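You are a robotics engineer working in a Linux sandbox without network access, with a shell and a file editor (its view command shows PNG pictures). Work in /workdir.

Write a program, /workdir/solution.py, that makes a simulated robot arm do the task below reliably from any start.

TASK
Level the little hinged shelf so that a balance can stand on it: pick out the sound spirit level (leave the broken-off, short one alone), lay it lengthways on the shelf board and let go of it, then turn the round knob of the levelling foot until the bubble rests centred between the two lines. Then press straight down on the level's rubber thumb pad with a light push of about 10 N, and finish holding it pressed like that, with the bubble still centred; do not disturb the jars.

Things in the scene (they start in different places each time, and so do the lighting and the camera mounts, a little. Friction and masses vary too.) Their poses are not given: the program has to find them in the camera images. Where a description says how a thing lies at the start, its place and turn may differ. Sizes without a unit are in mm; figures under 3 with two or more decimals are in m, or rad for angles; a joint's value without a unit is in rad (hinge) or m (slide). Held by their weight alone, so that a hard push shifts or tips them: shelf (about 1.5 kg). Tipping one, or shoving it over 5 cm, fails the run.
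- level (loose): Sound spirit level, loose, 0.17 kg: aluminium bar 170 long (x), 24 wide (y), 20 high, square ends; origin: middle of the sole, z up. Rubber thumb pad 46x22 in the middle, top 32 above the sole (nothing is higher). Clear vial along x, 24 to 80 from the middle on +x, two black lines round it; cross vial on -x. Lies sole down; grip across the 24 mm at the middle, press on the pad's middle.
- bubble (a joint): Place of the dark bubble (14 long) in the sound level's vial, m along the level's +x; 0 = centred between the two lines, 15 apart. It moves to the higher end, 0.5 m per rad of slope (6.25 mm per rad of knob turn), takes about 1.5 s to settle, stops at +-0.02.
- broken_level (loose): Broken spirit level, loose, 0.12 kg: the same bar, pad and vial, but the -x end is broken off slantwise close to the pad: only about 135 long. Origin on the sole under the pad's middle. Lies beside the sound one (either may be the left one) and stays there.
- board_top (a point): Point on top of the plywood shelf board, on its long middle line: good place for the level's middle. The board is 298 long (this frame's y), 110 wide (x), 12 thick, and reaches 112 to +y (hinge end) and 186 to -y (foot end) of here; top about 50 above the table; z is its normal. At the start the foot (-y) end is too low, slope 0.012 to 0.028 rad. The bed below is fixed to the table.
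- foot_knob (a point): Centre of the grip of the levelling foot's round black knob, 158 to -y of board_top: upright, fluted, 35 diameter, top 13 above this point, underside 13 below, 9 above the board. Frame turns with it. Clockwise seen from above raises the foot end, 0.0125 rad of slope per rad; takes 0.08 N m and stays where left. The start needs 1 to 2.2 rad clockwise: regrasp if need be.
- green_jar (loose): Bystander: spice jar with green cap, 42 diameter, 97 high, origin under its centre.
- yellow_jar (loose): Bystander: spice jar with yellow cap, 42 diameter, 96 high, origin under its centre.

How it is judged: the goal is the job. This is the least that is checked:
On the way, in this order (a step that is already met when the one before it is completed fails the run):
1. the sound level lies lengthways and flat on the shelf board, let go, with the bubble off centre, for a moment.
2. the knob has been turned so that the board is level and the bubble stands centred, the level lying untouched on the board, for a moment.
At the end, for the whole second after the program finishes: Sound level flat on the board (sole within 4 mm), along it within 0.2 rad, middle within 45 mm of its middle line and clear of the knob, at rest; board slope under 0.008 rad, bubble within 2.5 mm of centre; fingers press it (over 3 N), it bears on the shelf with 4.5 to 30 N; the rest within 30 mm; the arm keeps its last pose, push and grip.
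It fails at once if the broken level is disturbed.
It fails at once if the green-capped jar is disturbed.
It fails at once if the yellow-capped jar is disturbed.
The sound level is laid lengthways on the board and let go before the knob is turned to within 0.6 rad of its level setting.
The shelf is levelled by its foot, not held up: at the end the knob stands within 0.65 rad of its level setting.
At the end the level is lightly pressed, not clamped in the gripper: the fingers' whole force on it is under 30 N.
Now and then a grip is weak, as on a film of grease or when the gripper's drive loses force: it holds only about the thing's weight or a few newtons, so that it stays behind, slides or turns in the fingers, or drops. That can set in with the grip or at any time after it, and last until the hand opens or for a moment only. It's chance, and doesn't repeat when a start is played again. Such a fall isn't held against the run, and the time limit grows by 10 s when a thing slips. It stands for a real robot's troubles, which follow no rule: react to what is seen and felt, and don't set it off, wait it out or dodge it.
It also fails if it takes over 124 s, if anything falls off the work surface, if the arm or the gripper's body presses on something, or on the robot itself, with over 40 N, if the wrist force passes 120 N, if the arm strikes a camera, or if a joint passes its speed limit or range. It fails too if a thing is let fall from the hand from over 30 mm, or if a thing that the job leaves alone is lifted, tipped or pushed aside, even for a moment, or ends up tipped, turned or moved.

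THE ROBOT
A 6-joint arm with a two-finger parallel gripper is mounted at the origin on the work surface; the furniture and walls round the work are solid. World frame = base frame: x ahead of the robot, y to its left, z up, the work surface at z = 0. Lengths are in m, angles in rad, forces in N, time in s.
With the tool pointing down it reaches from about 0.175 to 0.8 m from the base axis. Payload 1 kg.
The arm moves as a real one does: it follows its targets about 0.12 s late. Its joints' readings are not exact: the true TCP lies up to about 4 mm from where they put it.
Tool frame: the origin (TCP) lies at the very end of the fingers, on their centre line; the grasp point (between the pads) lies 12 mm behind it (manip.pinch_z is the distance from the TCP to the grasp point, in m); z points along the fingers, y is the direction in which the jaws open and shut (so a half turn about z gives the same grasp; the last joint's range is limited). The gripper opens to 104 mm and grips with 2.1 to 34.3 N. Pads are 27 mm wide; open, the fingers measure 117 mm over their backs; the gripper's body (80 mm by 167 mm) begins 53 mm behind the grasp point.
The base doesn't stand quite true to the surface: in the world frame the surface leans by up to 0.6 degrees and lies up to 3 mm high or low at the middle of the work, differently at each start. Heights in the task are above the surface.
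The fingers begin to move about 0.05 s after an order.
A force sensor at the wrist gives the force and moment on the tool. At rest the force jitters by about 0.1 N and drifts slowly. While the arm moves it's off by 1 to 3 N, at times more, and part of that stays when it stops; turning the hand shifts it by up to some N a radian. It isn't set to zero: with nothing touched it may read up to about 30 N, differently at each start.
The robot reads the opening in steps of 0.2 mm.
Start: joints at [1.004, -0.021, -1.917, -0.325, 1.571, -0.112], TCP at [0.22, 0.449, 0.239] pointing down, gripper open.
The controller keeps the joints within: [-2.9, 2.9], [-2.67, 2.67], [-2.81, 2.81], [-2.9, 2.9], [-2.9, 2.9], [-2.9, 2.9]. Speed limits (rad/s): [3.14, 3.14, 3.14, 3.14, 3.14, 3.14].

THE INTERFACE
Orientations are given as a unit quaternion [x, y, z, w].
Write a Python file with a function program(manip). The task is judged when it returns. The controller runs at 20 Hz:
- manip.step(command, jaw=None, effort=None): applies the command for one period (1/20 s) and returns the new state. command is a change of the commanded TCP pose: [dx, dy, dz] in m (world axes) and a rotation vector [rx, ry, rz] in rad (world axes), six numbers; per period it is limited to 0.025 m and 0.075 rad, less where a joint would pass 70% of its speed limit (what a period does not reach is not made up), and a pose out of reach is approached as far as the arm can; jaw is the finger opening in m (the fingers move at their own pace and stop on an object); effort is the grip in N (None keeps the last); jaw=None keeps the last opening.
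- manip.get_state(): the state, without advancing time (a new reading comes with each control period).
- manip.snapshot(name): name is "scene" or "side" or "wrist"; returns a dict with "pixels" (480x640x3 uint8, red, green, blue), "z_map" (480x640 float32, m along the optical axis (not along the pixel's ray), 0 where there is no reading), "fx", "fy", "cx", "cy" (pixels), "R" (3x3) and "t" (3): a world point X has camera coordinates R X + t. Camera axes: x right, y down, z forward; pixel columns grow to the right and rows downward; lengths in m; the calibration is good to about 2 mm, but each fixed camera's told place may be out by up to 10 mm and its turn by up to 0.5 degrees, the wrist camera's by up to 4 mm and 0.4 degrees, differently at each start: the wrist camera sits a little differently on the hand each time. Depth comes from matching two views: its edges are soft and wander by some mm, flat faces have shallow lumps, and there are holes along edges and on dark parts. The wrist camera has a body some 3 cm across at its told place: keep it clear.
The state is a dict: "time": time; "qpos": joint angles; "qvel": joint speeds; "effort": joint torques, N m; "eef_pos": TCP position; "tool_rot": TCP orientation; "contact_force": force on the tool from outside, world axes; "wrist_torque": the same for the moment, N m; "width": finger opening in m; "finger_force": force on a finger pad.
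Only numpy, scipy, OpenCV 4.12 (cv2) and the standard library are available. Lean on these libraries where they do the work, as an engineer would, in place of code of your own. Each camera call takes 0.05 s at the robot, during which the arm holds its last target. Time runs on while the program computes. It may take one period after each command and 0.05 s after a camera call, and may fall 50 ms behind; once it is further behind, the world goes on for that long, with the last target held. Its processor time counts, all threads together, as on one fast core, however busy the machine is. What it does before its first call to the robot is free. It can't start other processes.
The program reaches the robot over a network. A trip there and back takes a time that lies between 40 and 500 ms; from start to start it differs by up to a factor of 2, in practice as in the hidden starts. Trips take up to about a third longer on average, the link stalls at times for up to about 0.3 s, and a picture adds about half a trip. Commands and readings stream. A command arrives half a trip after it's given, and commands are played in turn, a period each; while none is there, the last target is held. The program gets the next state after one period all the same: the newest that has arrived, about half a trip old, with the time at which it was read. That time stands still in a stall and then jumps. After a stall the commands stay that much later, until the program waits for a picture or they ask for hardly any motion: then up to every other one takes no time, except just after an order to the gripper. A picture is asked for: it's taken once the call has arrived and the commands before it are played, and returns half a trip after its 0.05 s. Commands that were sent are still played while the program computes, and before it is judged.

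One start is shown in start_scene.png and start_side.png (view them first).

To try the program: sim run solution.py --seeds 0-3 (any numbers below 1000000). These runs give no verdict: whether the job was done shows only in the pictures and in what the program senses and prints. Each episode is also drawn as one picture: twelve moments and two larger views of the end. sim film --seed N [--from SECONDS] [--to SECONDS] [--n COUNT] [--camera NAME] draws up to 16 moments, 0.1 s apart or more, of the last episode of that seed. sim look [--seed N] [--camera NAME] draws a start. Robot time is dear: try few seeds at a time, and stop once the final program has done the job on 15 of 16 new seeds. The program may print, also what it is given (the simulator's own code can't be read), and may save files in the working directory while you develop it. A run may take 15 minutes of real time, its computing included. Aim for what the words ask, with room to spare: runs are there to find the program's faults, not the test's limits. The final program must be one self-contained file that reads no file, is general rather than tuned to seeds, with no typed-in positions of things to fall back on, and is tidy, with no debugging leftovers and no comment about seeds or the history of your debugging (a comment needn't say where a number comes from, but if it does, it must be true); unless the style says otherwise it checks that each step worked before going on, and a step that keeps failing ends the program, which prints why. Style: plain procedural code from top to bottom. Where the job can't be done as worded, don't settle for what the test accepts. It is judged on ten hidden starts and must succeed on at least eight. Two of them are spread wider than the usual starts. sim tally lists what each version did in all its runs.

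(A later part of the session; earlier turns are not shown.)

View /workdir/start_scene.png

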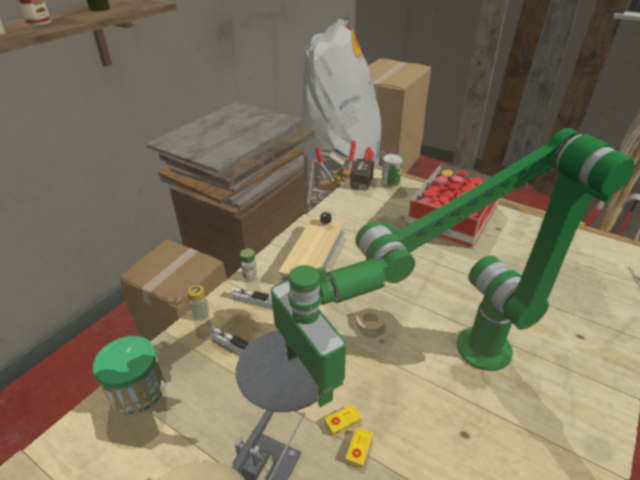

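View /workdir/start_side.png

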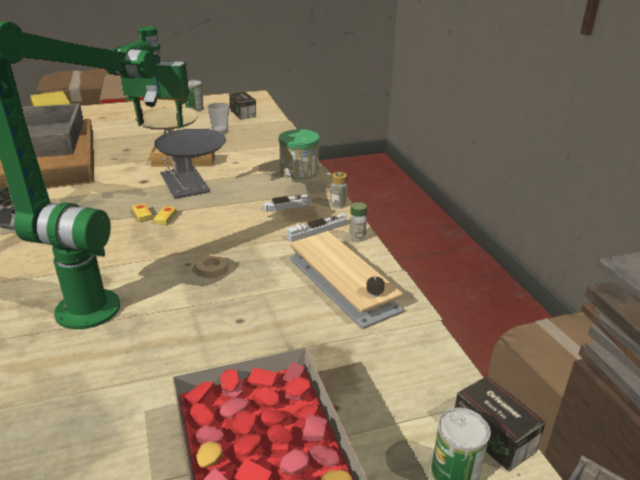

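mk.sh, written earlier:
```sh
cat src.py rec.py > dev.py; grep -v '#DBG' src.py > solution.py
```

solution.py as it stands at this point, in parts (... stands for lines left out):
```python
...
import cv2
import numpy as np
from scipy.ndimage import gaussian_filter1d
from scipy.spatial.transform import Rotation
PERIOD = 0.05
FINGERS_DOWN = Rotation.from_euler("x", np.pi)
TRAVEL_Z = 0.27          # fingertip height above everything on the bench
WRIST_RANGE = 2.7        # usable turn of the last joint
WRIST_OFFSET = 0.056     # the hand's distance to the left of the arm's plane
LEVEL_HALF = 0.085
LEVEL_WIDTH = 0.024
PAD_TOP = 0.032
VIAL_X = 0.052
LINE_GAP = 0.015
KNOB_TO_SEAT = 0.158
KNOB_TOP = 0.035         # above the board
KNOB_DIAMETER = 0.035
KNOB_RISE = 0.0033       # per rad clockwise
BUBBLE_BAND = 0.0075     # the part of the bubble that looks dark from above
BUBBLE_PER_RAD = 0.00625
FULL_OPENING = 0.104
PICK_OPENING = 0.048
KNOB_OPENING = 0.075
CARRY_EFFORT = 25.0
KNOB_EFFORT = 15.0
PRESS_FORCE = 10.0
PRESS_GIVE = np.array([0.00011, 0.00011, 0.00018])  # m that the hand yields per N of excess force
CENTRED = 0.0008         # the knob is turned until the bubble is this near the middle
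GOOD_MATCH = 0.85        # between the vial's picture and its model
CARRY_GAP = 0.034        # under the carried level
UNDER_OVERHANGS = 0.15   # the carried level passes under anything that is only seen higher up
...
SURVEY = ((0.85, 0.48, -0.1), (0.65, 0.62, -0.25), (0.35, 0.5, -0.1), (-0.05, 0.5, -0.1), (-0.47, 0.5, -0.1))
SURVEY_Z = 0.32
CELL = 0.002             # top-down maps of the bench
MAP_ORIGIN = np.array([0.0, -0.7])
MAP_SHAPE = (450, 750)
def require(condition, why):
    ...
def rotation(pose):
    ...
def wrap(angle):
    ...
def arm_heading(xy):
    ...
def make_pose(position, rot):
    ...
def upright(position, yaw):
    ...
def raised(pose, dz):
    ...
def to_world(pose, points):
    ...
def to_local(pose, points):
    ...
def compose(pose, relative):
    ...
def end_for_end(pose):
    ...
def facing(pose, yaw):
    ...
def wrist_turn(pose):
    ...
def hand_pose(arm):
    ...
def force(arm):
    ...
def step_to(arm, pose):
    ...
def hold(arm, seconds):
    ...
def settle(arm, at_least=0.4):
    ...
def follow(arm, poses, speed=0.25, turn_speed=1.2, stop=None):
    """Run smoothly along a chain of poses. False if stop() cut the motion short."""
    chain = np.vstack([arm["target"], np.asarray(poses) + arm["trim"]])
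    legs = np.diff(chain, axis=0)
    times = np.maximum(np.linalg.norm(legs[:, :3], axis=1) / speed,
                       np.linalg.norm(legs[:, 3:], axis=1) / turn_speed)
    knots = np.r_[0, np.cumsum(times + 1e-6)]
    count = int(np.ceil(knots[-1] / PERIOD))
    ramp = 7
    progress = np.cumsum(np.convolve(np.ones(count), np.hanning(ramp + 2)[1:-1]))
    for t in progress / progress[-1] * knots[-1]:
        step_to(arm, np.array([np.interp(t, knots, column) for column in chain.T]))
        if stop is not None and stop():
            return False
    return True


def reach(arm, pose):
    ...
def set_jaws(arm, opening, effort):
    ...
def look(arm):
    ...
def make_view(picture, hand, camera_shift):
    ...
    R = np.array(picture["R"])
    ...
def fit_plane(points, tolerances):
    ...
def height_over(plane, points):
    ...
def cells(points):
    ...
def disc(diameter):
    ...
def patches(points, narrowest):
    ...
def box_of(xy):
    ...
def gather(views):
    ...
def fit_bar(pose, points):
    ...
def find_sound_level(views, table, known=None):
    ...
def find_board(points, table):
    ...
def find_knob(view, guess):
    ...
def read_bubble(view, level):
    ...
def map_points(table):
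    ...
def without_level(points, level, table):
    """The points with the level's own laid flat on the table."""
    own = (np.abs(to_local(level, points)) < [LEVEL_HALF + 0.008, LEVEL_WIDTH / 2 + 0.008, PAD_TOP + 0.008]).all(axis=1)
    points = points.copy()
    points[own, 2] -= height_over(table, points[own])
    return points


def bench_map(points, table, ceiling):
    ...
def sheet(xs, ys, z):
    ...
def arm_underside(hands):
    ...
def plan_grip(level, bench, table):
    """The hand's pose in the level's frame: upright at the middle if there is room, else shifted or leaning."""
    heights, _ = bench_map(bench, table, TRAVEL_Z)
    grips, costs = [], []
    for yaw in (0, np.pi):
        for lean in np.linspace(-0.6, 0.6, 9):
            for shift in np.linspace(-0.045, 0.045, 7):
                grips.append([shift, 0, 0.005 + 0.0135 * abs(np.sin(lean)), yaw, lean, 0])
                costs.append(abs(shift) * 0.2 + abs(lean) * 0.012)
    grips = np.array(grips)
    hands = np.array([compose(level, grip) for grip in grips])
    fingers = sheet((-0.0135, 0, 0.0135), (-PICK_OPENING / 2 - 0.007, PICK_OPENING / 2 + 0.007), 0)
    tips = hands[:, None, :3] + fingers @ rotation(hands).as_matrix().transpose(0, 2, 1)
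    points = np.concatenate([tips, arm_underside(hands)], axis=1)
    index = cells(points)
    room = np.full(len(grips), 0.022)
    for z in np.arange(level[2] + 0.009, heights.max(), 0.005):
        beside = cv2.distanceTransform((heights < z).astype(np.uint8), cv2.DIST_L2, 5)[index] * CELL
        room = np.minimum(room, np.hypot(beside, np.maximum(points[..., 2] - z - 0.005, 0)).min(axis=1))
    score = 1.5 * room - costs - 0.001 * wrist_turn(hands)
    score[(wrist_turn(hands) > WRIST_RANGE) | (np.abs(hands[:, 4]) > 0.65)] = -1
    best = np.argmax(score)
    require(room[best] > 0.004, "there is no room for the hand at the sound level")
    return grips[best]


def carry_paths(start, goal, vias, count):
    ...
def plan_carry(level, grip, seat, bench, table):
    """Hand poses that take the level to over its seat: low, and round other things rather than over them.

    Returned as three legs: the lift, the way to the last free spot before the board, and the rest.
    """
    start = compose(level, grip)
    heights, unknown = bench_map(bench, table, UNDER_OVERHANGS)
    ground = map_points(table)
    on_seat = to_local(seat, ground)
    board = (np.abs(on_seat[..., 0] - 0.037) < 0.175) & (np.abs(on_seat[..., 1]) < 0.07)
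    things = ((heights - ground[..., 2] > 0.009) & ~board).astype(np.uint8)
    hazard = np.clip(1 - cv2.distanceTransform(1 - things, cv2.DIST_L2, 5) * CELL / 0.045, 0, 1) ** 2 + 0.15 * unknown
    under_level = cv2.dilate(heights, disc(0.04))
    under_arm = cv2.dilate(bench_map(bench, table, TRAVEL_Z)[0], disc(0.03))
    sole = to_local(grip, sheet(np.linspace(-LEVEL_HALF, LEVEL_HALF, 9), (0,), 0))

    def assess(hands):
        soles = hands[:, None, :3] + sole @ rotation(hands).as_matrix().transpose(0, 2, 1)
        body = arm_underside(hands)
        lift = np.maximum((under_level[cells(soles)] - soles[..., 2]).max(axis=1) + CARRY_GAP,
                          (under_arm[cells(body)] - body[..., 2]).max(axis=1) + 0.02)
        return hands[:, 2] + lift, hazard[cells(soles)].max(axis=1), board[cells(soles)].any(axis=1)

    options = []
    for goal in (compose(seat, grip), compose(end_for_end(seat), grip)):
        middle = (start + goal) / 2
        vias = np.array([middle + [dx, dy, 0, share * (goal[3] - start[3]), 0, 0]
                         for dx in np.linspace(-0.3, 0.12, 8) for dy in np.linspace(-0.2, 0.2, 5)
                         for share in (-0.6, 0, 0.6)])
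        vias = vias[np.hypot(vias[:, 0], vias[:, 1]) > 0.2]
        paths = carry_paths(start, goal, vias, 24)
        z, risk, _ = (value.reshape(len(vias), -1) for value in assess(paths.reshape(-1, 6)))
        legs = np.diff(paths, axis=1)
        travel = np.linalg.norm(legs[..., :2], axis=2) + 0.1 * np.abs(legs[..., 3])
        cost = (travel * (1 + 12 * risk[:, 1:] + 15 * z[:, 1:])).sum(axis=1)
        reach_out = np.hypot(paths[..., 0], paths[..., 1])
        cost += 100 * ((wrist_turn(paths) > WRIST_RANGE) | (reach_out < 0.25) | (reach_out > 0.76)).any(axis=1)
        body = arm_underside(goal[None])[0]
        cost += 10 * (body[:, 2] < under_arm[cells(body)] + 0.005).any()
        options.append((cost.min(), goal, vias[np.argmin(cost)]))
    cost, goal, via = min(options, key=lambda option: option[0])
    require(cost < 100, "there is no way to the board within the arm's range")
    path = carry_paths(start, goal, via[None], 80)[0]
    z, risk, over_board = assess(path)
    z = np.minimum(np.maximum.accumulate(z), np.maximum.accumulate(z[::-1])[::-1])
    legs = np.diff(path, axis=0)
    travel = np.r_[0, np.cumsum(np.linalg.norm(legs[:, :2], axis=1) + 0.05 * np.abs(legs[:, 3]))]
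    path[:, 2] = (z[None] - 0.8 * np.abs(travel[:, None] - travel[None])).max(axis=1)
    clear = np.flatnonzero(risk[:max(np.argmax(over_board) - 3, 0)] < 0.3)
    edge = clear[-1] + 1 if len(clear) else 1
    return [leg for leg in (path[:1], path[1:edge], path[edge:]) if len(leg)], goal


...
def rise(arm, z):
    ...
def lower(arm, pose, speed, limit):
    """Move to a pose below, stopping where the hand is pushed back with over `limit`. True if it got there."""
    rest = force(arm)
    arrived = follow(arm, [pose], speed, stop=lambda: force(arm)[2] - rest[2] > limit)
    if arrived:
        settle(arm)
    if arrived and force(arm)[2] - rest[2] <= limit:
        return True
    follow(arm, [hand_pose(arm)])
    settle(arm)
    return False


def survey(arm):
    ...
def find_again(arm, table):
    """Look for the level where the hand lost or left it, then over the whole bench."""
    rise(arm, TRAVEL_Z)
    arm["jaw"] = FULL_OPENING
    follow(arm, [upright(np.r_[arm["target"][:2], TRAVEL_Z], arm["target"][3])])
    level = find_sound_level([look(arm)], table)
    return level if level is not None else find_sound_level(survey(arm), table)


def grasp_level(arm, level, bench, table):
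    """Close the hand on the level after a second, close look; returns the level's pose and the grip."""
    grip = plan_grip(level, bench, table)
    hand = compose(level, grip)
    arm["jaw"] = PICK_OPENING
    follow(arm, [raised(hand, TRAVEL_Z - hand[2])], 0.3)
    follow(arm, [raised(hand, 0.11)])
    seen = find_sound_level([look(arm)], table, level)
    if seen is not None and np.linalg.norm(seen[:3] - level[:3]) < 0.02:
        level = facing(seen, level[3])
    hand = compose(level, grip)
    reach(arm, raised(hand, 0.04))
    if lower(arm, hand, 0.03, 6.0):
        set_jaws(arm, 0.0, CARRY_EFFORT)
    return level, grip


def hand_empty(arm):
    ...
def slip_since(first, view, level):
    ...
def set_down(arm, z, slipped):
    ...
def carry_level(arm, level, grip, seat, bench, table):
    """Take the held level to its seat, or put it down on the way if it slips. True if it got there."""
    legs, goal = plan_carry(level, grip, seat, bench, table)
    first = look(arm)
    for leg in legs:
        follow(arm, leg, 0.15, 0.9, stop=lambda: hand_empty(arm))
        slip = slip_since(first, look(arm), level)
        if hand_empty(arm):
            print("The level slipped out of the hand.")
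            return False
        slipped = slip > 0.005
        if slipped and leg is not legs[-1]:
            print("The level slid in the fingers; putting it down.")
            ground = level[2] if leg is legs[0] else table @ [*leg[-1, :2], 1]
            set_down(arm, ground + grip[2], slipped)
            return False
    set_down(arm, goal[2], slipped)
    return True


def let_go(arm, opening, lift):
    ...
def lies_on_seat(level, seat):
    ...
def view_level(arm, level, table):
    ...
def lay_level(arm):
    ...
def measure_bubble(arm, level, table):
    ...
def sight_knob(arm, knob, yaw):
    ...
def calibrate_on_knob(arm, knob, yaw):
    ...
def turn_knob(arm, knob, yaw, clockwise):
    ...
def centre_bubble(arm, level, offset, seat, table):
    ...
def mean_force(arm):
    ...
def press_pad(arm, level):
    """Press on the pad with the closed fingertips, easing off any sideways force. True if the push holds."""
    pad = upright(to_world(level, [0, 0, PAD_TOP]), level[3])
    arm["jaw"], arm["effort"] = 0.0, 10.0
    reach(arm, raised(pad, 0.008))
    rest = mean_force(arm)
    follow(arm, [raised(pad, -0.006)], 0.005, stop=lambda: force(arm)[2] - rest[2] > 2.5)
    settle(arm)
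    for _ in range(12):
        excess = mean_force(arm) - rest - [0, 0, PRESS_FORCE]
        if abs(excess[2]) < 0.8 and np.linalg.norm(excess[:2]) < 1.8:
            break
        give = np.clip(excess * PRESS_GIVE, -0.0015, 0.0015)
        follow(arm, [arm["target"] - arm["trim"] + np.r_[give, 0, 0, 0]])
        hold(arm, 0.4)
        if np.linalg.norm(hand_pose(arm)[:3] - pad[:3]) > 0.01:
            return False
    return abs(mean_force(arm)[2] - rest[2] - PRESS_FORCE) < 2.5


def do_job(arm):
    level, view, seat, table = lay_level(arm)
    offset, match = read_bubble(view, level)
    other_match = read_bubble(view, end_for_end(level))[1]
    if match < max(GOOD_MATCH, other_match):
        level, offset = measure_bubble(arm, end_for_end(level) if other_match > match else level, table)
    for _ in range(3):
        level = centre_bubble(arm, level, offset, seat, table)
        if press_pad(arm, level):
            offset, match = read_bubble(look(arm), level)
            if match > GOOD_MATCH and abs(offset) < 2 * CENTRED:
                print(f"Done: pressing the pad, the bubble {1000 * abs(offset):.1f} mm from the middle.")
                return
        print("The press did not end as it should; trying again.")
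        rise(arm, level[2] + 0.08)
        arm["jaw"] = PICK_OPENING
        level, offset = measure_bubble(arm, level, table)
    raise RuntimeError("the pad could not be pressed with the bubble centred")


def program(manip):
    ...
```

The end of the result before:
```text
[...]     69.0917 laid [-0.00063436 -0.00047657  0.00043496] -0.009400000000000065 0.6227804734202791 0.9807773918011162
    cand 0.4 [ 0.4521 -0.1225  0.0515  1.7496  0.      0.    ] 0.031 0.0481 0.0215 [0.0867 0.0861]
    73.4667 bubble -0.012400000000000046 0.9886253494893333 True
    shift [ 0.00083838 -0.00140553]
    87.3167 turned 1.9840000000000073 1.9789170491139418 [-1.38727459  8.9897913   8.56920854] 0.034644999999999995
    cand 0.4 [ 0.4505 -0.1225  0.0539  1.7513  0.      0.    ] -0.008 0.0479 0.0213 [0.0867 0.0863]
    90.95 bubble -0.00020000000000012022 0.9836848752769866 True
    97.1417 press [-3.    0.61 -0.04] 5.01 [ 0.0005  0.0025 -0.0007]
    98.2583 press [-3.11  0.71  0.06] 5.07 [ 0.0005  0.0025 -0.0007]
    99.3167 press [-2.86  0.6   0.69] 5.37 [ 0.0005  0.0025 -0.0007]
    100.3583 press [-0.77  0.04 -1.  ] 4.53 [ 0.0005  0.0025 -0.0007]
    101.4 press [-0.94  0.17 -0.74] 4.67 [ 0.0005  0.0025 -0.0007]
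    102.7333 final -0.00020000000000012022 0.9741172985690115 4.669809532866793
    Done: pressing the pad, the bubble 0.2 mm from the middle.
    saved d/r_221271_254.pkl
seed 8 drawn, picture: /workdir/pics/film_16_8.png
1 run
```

```bash
cd /workdir; python3 - <<'E'
import pickle,cv2,numpy as np
rows=[]
for f,idx in (('d/r_221085_7070.pkl',(-8,-7,-6,-4,-3,-2)),('d/r_221271_254.pkl',(9,10,11,12,13,18))):
    st,sn=pickle.load(open(f,'rb'));print([round(s[2]['time'],1) for s in sn])
    ims=[sn[i][1]['pixels'][...,::-1] for i in idx];rows+=[np.hstack(ims[:3]),np.hstack(ims[3:])]
cv2.imwrite('m1.png',np.vstack(rows))
E
sim film --seed 6 --from 25.5 --to 28 --n 9 --camera side
```

View /workdir/m1.png

```text
[2.6, 5.1, 7.1, 9.0, 11.0, 15.1, 16.3, 21.3, 22.8, 25.1, 27.1, 30.6, 34.0, 36.7, 38.7, 40.7, 42.8]
[3.0, 5.2, 7.3, 9.5, 11.8, 16.0, 17.3, 22.6, 24.6, 26.9, 29.9, 33.7, 37.4, 39.4, 41.6, 43.9, 46.0, 50.5, 51.8, 57.1, 59.0, 61.6, 69.1, 73.5, 75.8, 78.6, 79.8, 91.0, 92.4, 102.7]
picture: /workdir/pics/part_2_6.png
```

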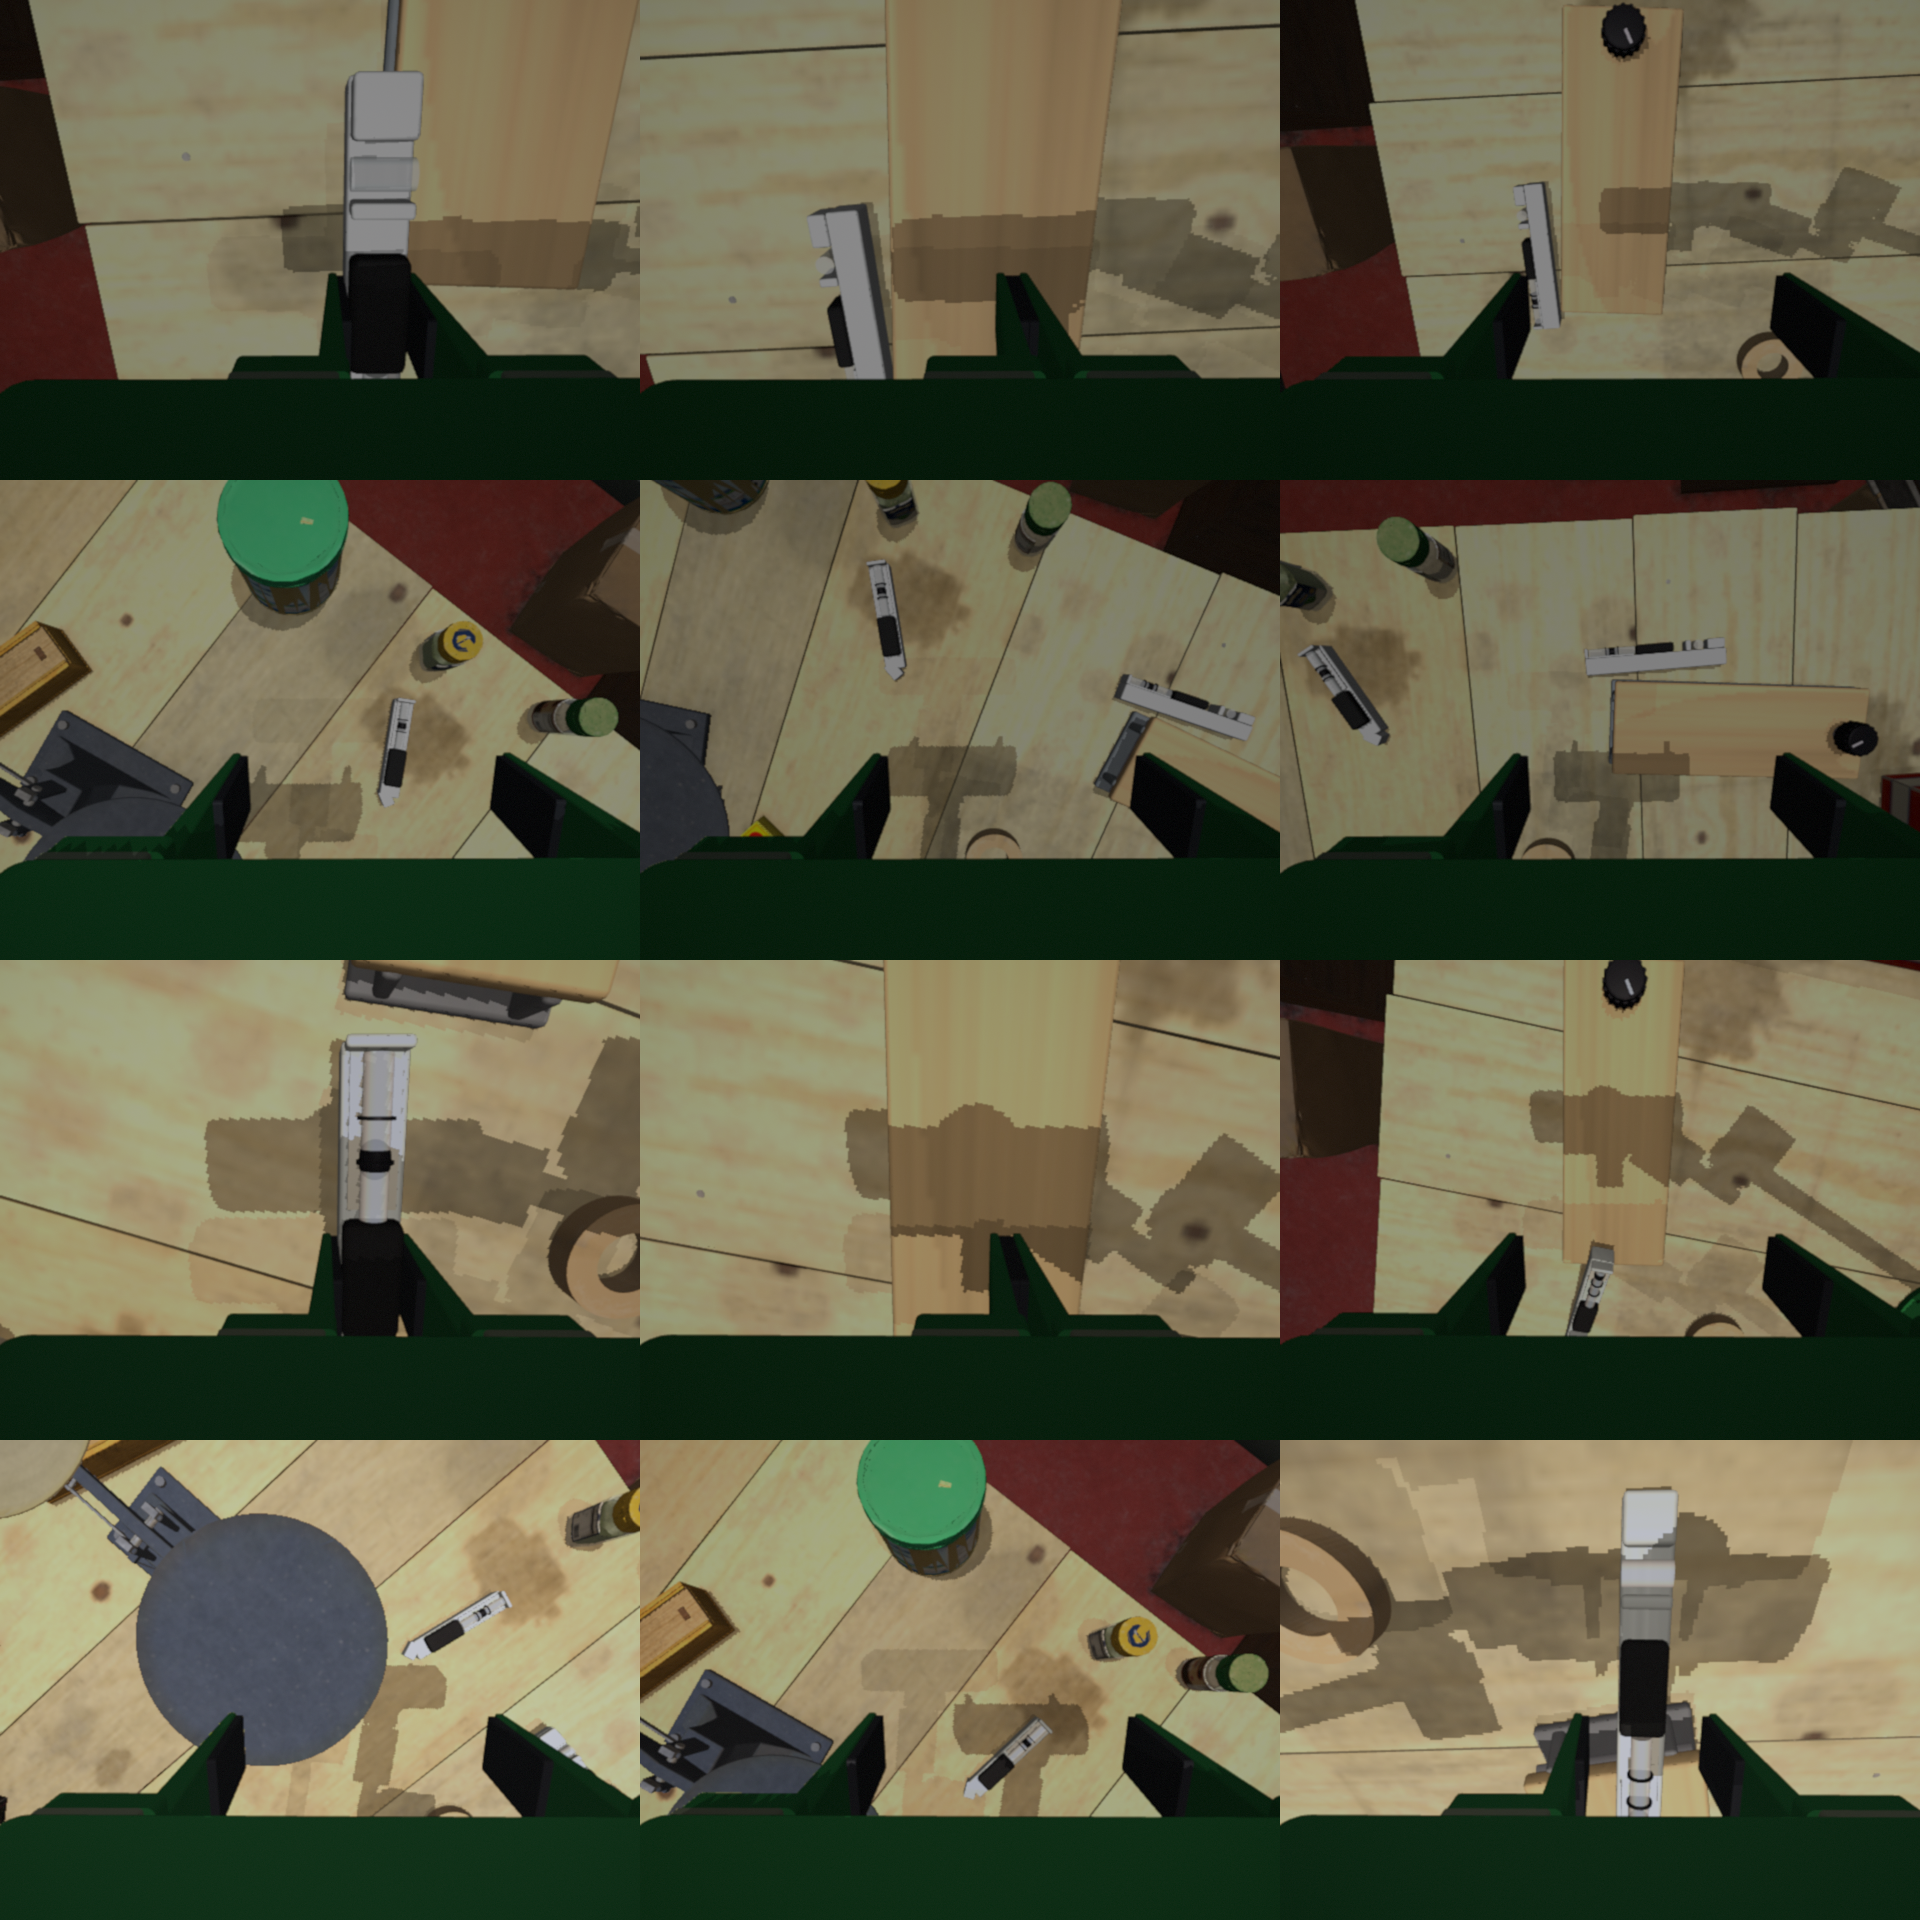

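```bash
cd /workdir; python3 - <<'E'
s=open('src.py').read()
def rep(a,b):
    global s
    assert s.count(a)==1,a
    s=s.replace(a,b)
rep('''        slip = slip_since(first, look(arm), level)
''','''        last_felt = hand_pose(arm)
        slip = slip_since(first, look(arm), level)
''')
rep('''            print("The level slipped out of the hand.")
''','''            print("The level slipped out of the hand.")
            rise(arm, TRAVEL_Z)
            follow(arm, [raised(last_felt, TRAVEL_Z - last_felt[2])])
''')
rep('np.r_[arm["target"][:2], TRAVEL_Z]','np.r_[arm["target"][:2], SURVEY_Z]')
rep("0.005 + 0.0135 * abs","0.0065 + 0.0135 * abs")
rep('''    if lower(arm, hand, 0.03, 6.0):
''','''    if lower(arm, hand, 0.03, 6.0) or hand_pose(arm)[2] < hand[2] + 0.004:  # the tips may just meet the table
''')
rep("raised(pad, 0.008)","raised(pad, 0.01)")
rep("easing off any sideways force. True if the push holds.","easing off any sideways force; returns the push in N.")
rep('''> 0.01:
            return False
    return abs(mean_force(arm)[2] - rest[2] - PRESS_FORCE) < 2.5''','''> 0.012:
            return 0.0
    return mean_force(arm)[2] - rest[2]''')
rep('''        if press_pad(arm, level):
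''','''        push = press_pad(arm, level)
        if abs(push - PRESS_FORCE) < 2.5:
''')
rep('pressing the pad, the bubble','pressing with {push:.1f} N, the bubble')
rep('''    if match < max(GOOD_MATCH, other_match):
''','''    if match < max(GOOD_MATCH, other_match):  # the vial is at the far end, or was not seen well
''')
rep('''    own = (np.abs(to_local(level, points)) < [LEVEL_HALF + 0.008, LEVEL_WIDTH / 2 + 0.008, PAD_TOP + 0.008]).all(axis=1)
''','''    own = (np.abs(to_local(level, points)) - [LEVEL_HALF, LEVEL_WIDTH / 2, PAD_TOP] < 0.008).all(axis=1)
''')
rep('''    hazard = np.clip(1 - cv2.distanceTransform(1 - things, cv2.DIST_L2, 5) * CELL / 0.045, 0, 1) ** 2 + 0.15 * unknown
''','''    from_things = cv2.distanceTransform(1 - things, cv2.DIST_L2, 5) * CELL
    hazard = np.clip(1 - from_things / 0.045, 0, 1) ** 2 + 0.15 * unknown
''')
rep('''    def assess(hands):
''','''    def assess(hands):
        """Per pose: the height the hand needs, the harm a drop could do, and whether it is over the board."""
''')
open('src.py','w').write(s)
E
sh mk.sh; sim run solution.py --seeds 100-105
```

```text
seed 100: ran (70.9 s, 0.85 s of it while the program computed)
  peaks (forces smoothed over 0.04 s; joint_speed as a share of its limit): {'wrist_N': 11.33, 'joint_speed': 0.38}
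  printed:
    Done: pressing with 9.5 N, the bubble 0.2 mm from the middle.
seed 101: ran (73.78 s, 1.02 s of it while the program computed)
  peaks (forces smoothed over 0.04 s; joint_speed as a share of its limit): {'wrist_N': 11.67, 'joint_speed': 0.39}
  printed:
    Done: pressing with 9.4 N, the bubble 0.2 mm from the middle.
seed 102: ran (65.82 s, 0.82 s of it while the program computed)
  peaks (forces smoothed over 0.04 s; joint_speed as a share of its limit): {'wrist_N': 11.2, 'joint_speed': 0.38}
  printed:
    Done: pressing with 9.2 N, the bubble 0.0 mm from the middle.
seed 103: ran (67.08 s, 0.97 s of it while the program computed)
  peaks (forces smoothed over 0.04 s; joint_speed as a share of its limit): {'wrist_N': 13.26, 'joint_speed': 0.38}
  printed:
    Done: pressing with 9.2 N, the bubble 0.2 mm from the middle.
seed 104: ran (69.11 s, 1.01 s of it while the program computed)
  peaks (forces smoothed over 0.04 s; joint_speed as a share of its limit): {'wrist_N': 11.92, 'joint_speed': 0.38}
  printed:
    Done: pressing with 9.4 N, the bubble 0.2 mm from the middle.
seed 105: ran (66.08 s, 1.04 s of it while the program computed)
  peaks (forces smoothed over 0.04 s; joint_speed as a share of its limit): {'wrist_N': 11.83, 'joint_speed': 0.38}
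  printed:
    Done: pressing with 9.3 N, the bubble 0.0 mm from the middle.
seed 100 drawn, picture: /workdir/pics/film_22_100.png
seed 101 drawn, picture: /workdir/pics/film_22_101.png
seed 102 drawn, picture: /workdir/pics/film_22_102.png
seed 103 drawn, picture: /workdir/pics/film_22_103.png
seed 104 drawn, picture: /workdir/pics/film_22_104.png
seed 105 drawn, picture: /workdir/pics/film_22_105.png
6 run
```

```bash
cd /workdir; sim run solution.py --seeds 106-110 | grep -v drawn
```

```bash
cd /workdir; sim run solution.py --seeds 111-115 | grep -v drawn; sim tally; python3 - <<'E'
import cv2,glob,numpy as np
ims=[cv2.imread(glob.glob(f'pics/film_*_{s}.png')[0])[675:] for s in range(100,116)]
ims=[np.hstack([i[40:360,230:450],i[60:380,780:1100]]) for i in ims]
cv2.imwrite('m1.png',np.vstack([np.hstack(ims[i:i+4]) for i in range(0,16,4)]))
E
```

View /workdir/m1.png

```text
seed 106: ran (68.49 s, 0.87 s of it while the program computed)
  peaks (forces smoothed over 0.04 s; joint_speed as a share of its limit): {'wrist_N': 12.18, 'joint_speed': 0.38}
  printed:
    Done: pressing with 9.8 N, the bubble 0.0 mm from the middle.
seed 107: ran (65.06 s, 0.88 s of it while the program computed)
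  peaks (forces smoothed over 0.04 s; joint_speed as a share of its limit): {'wrist_N': 11.37, 'joint_speed': 0.38}
  printed:
    Done: pressing with 9.5 N, the bubble 0.2 mm from the middle.
seed 108: ran (73.84 s, 0.82 s of it while the program computed)
  peaks (forces smoothed over 0.04 s; joint_speed as a share of its limit): {'wrist_N': 12.01, 'joint_speed': 0.39}
  printed:
    Done: pressing with 9.8 N, the bubble 0.0 mm from the middle.
seed 109: ran (72.83 s, 0.76 s of it while the program computed)
  peaks (forces smoothed over 0.04 s; joint_speed as a share of its limit): {'wrist_N': 12.12, 'joint_speed': 0.39}
  printed:
    Done: pressing with 9.4 N, the bubble 0.0 mm from the middle.
seed 110: ran (74.18 s, 1.08 s of it while the program computed)
  peaks (forces smoothed over 0.04 s; joint_speed as a share of its limit): {'wrist_N': 11.71, 'joint_speed': 0.39}
  printed:
    Done: pressing with 9.3 N, the bubble 0.4 mm from the middle.
5 run
```

```text
seed 111: ran (72.15 s, 1.05 s of it while the program computed)
  peaks (forces smoothed over 0.04 s; joint_speed as a share of its limit): {'wrist_N': 12.25, 'joint_speed': 0.38}
  printed:
    Done: pressing with 9.3 N, the bubble 0.2 mm from the middle.
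seed 112: ran (69.44 s, 0.89 s of it while the program computed)
  peaks (forces smoothed over 0.04 s; joint_speed as a share of its limit): {'wrist_N': 11.26, 'joint_speed': 0.39}
  printed:
    Done: pressing with 9.2 N, the bubble 0.0 mm from the middle.
seed 113: ran (78.45 s, 0.88 s of it while the program computed)
  peaks (forces smoothed over 0.04 s; joint_speed as a share of its limit): {'wrist_N': 12.48, 'joint_speed': 0.38}
  printed:
    Done: pressing with 9.3 N, the bubble 0.0 mm from the middle.
seed 114: ran (64.63 s, 1.02 s of it while the program computed)
  peaks (forces smoothed over 0.04 s; joint_speed as a share of its limit): {'wrist_N': 11.65, 'joint_speed': 0.38}
  printed:
    Done: pressing with 9.4 N, the bubble 0.0 mm from the middle.
seed 115: ran (64.53 s, 0.78 s of it while the program computed)
  peaks (forces smoothed over 0.04 s; joint_speed as a share of its limit): {'wrist_N': 11.86, 'joint_speed': 0.38}
  printed:
    Done: pressing with 9.3 N, the bubble 0.2 mm from the middle.
5 run
version 1, probe.py: 1 runs, on seeds 0; peak wrist force 1 N, highest fall 0 mm, largest shift of a thing to be left alone 0 mm
version 2, dev.py: 3 runs, on seeds 0,9,23; peak wrist force 2 N, highest fall 0 mm, largest shift of a thing to be left alone 0 mm
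version 3, dev.py: 1 runs, on seeds 1; peak wrist force 14 N, highest fall 0 mm, largest shift of a thing to be left alone 0 mm
version 4, dev.py: 2 runs, on seeds 0,9; peak wrist force 12 N, highest fall 0 mm, largest shift of a thing to be left alone 0 mm
version 5, dev.py: 6 runs, on seeds 2-3,11,14,20,23; peak wrist force 13 N, highest fall 2 mm, largest shift of a thing to be left alone 0 mm
version 6, drop4.py: 1 runs, on seeds 4; peak wrist force 12 N, highest fall 17 mm, largest shift of a thing to be left alone 0 mm
version 7, drop6.py: 1 runs, on seeds 6; peak wrist force 2 N, highest fall 28 mm, largest shift of a thing to be left alone 0 mm
version 8, drop8.py: 1 runs, on seeds 8; peak wrist force 11 N, highest fall 28 mm, largest shift of a thing to be left alone 0 mm
version 9, solution.py as it stands: 16 runs, on seeds 100-115; peak wrist force 13 N, highest fall 0 mm, largest shift of a thing to be left alone 0 mm
```

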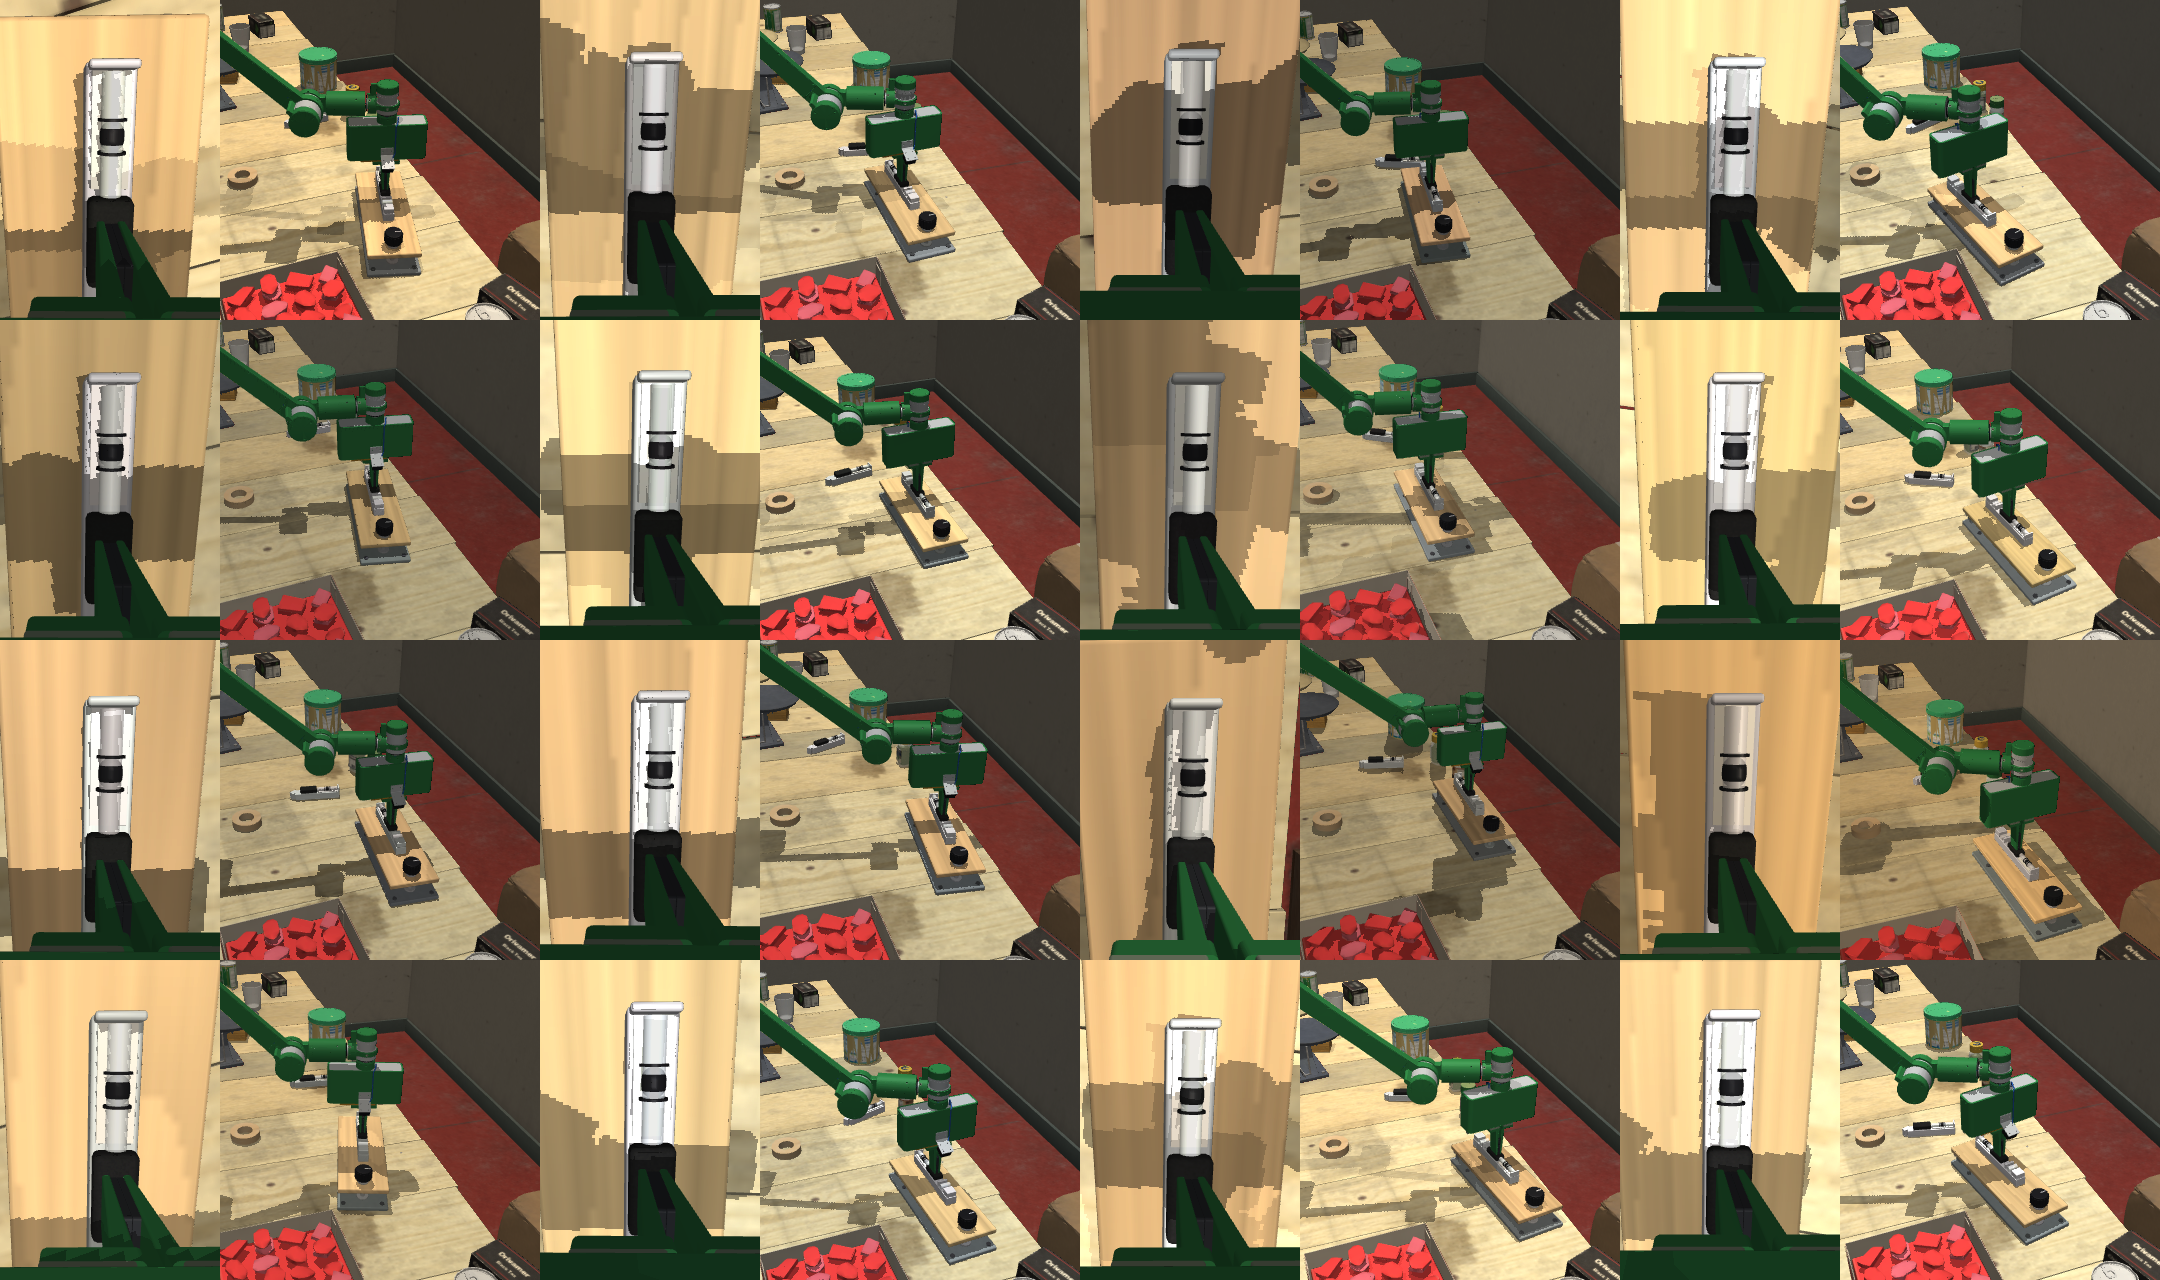

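```bash
cd /workdir; grep -n -i -E 'DBG|seed|open\(|pickle|^import|^from|print\(' solution.py; wc -l solution.py; sed -n '/^def carry_level/,/^def lies_on_seat/p' solution.py; rm -rf d drop*.py dev.py p[123].py t1.py v.py lib.py rec.py probe.py mont.py mk.sh src.py o.txt m1.png m2.png; ls; sim tally | tail -1
```

```text
6:import cv2
7:import numpy as np
8:from scipy.ndimage import gaussian_filter1d
9:from scipy.spatial.transform import Rotation
608:            print("The level slipped out of the hand.")
614:            print("The level slid in the fingers; putting it down.")
662:        print("The level is not on its seat; looking for it.")
717:        print("The fingers did not get hold of the knob.")
784:                print(f"Done: pressing with {push:.1f} N, the bubble {1000 * abs(offset):.1f} mm from the middle.")
786:        print("The press did not end as it should; trying again.")
800:        print(f"Stopped: {why}.")
800 solution.py
def carry_level(arm, level, grip, seat, bench, table):
    """Take the held level to its seat, or put it down on the way if it slips. True if it got there."""
    legs, goal = plan_carry(level, grip, seat, bench, table)
    first = look(arm)
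    for leg in legs:
        follow(arm, leg, 0.15, 0.9, stop=lambda: hand_empty(arm))
        last_felt = hand_pose(arm)
        slip = slip_since(first, look(arm), level)
        if hand_empty(arm):
            print("The level slipped out of the hand.")
            rise(arm, TRAVEL_Z)
            follow(arm, [raised(last_felt, TRAVEL_Z - last_felt[2])])
            return False
        slipped = slip > 0.005
        if slipped and leg is not legs[-1]:
            print("The level slid in the fingers; putting it down.")
            ground = level[2] if leg is legs[0] else table @ [*leg[-1, :2], 1]
            set_down(arm, ground + grip[2], slipped)
            return False
    set_down(arm, goal[2], slipped)
    return True


def let_go(arm, opening, lift):
    require(set_jaws(arm, opening, CARRY_EFFORT) > opening - 0.005, "the fingers do not open")
    rise(arm, arm["target"][2] + lift)


def lies_on_seat(level, seat):
pics
solution.py
start_scene.png
start_side.png
version 9, solution.py as it stands: 16 runs, on seeds 100-115; peak wrist force 13 N, highest fall 0 mm, largest shift of a thing to be left alone 0 mm
```

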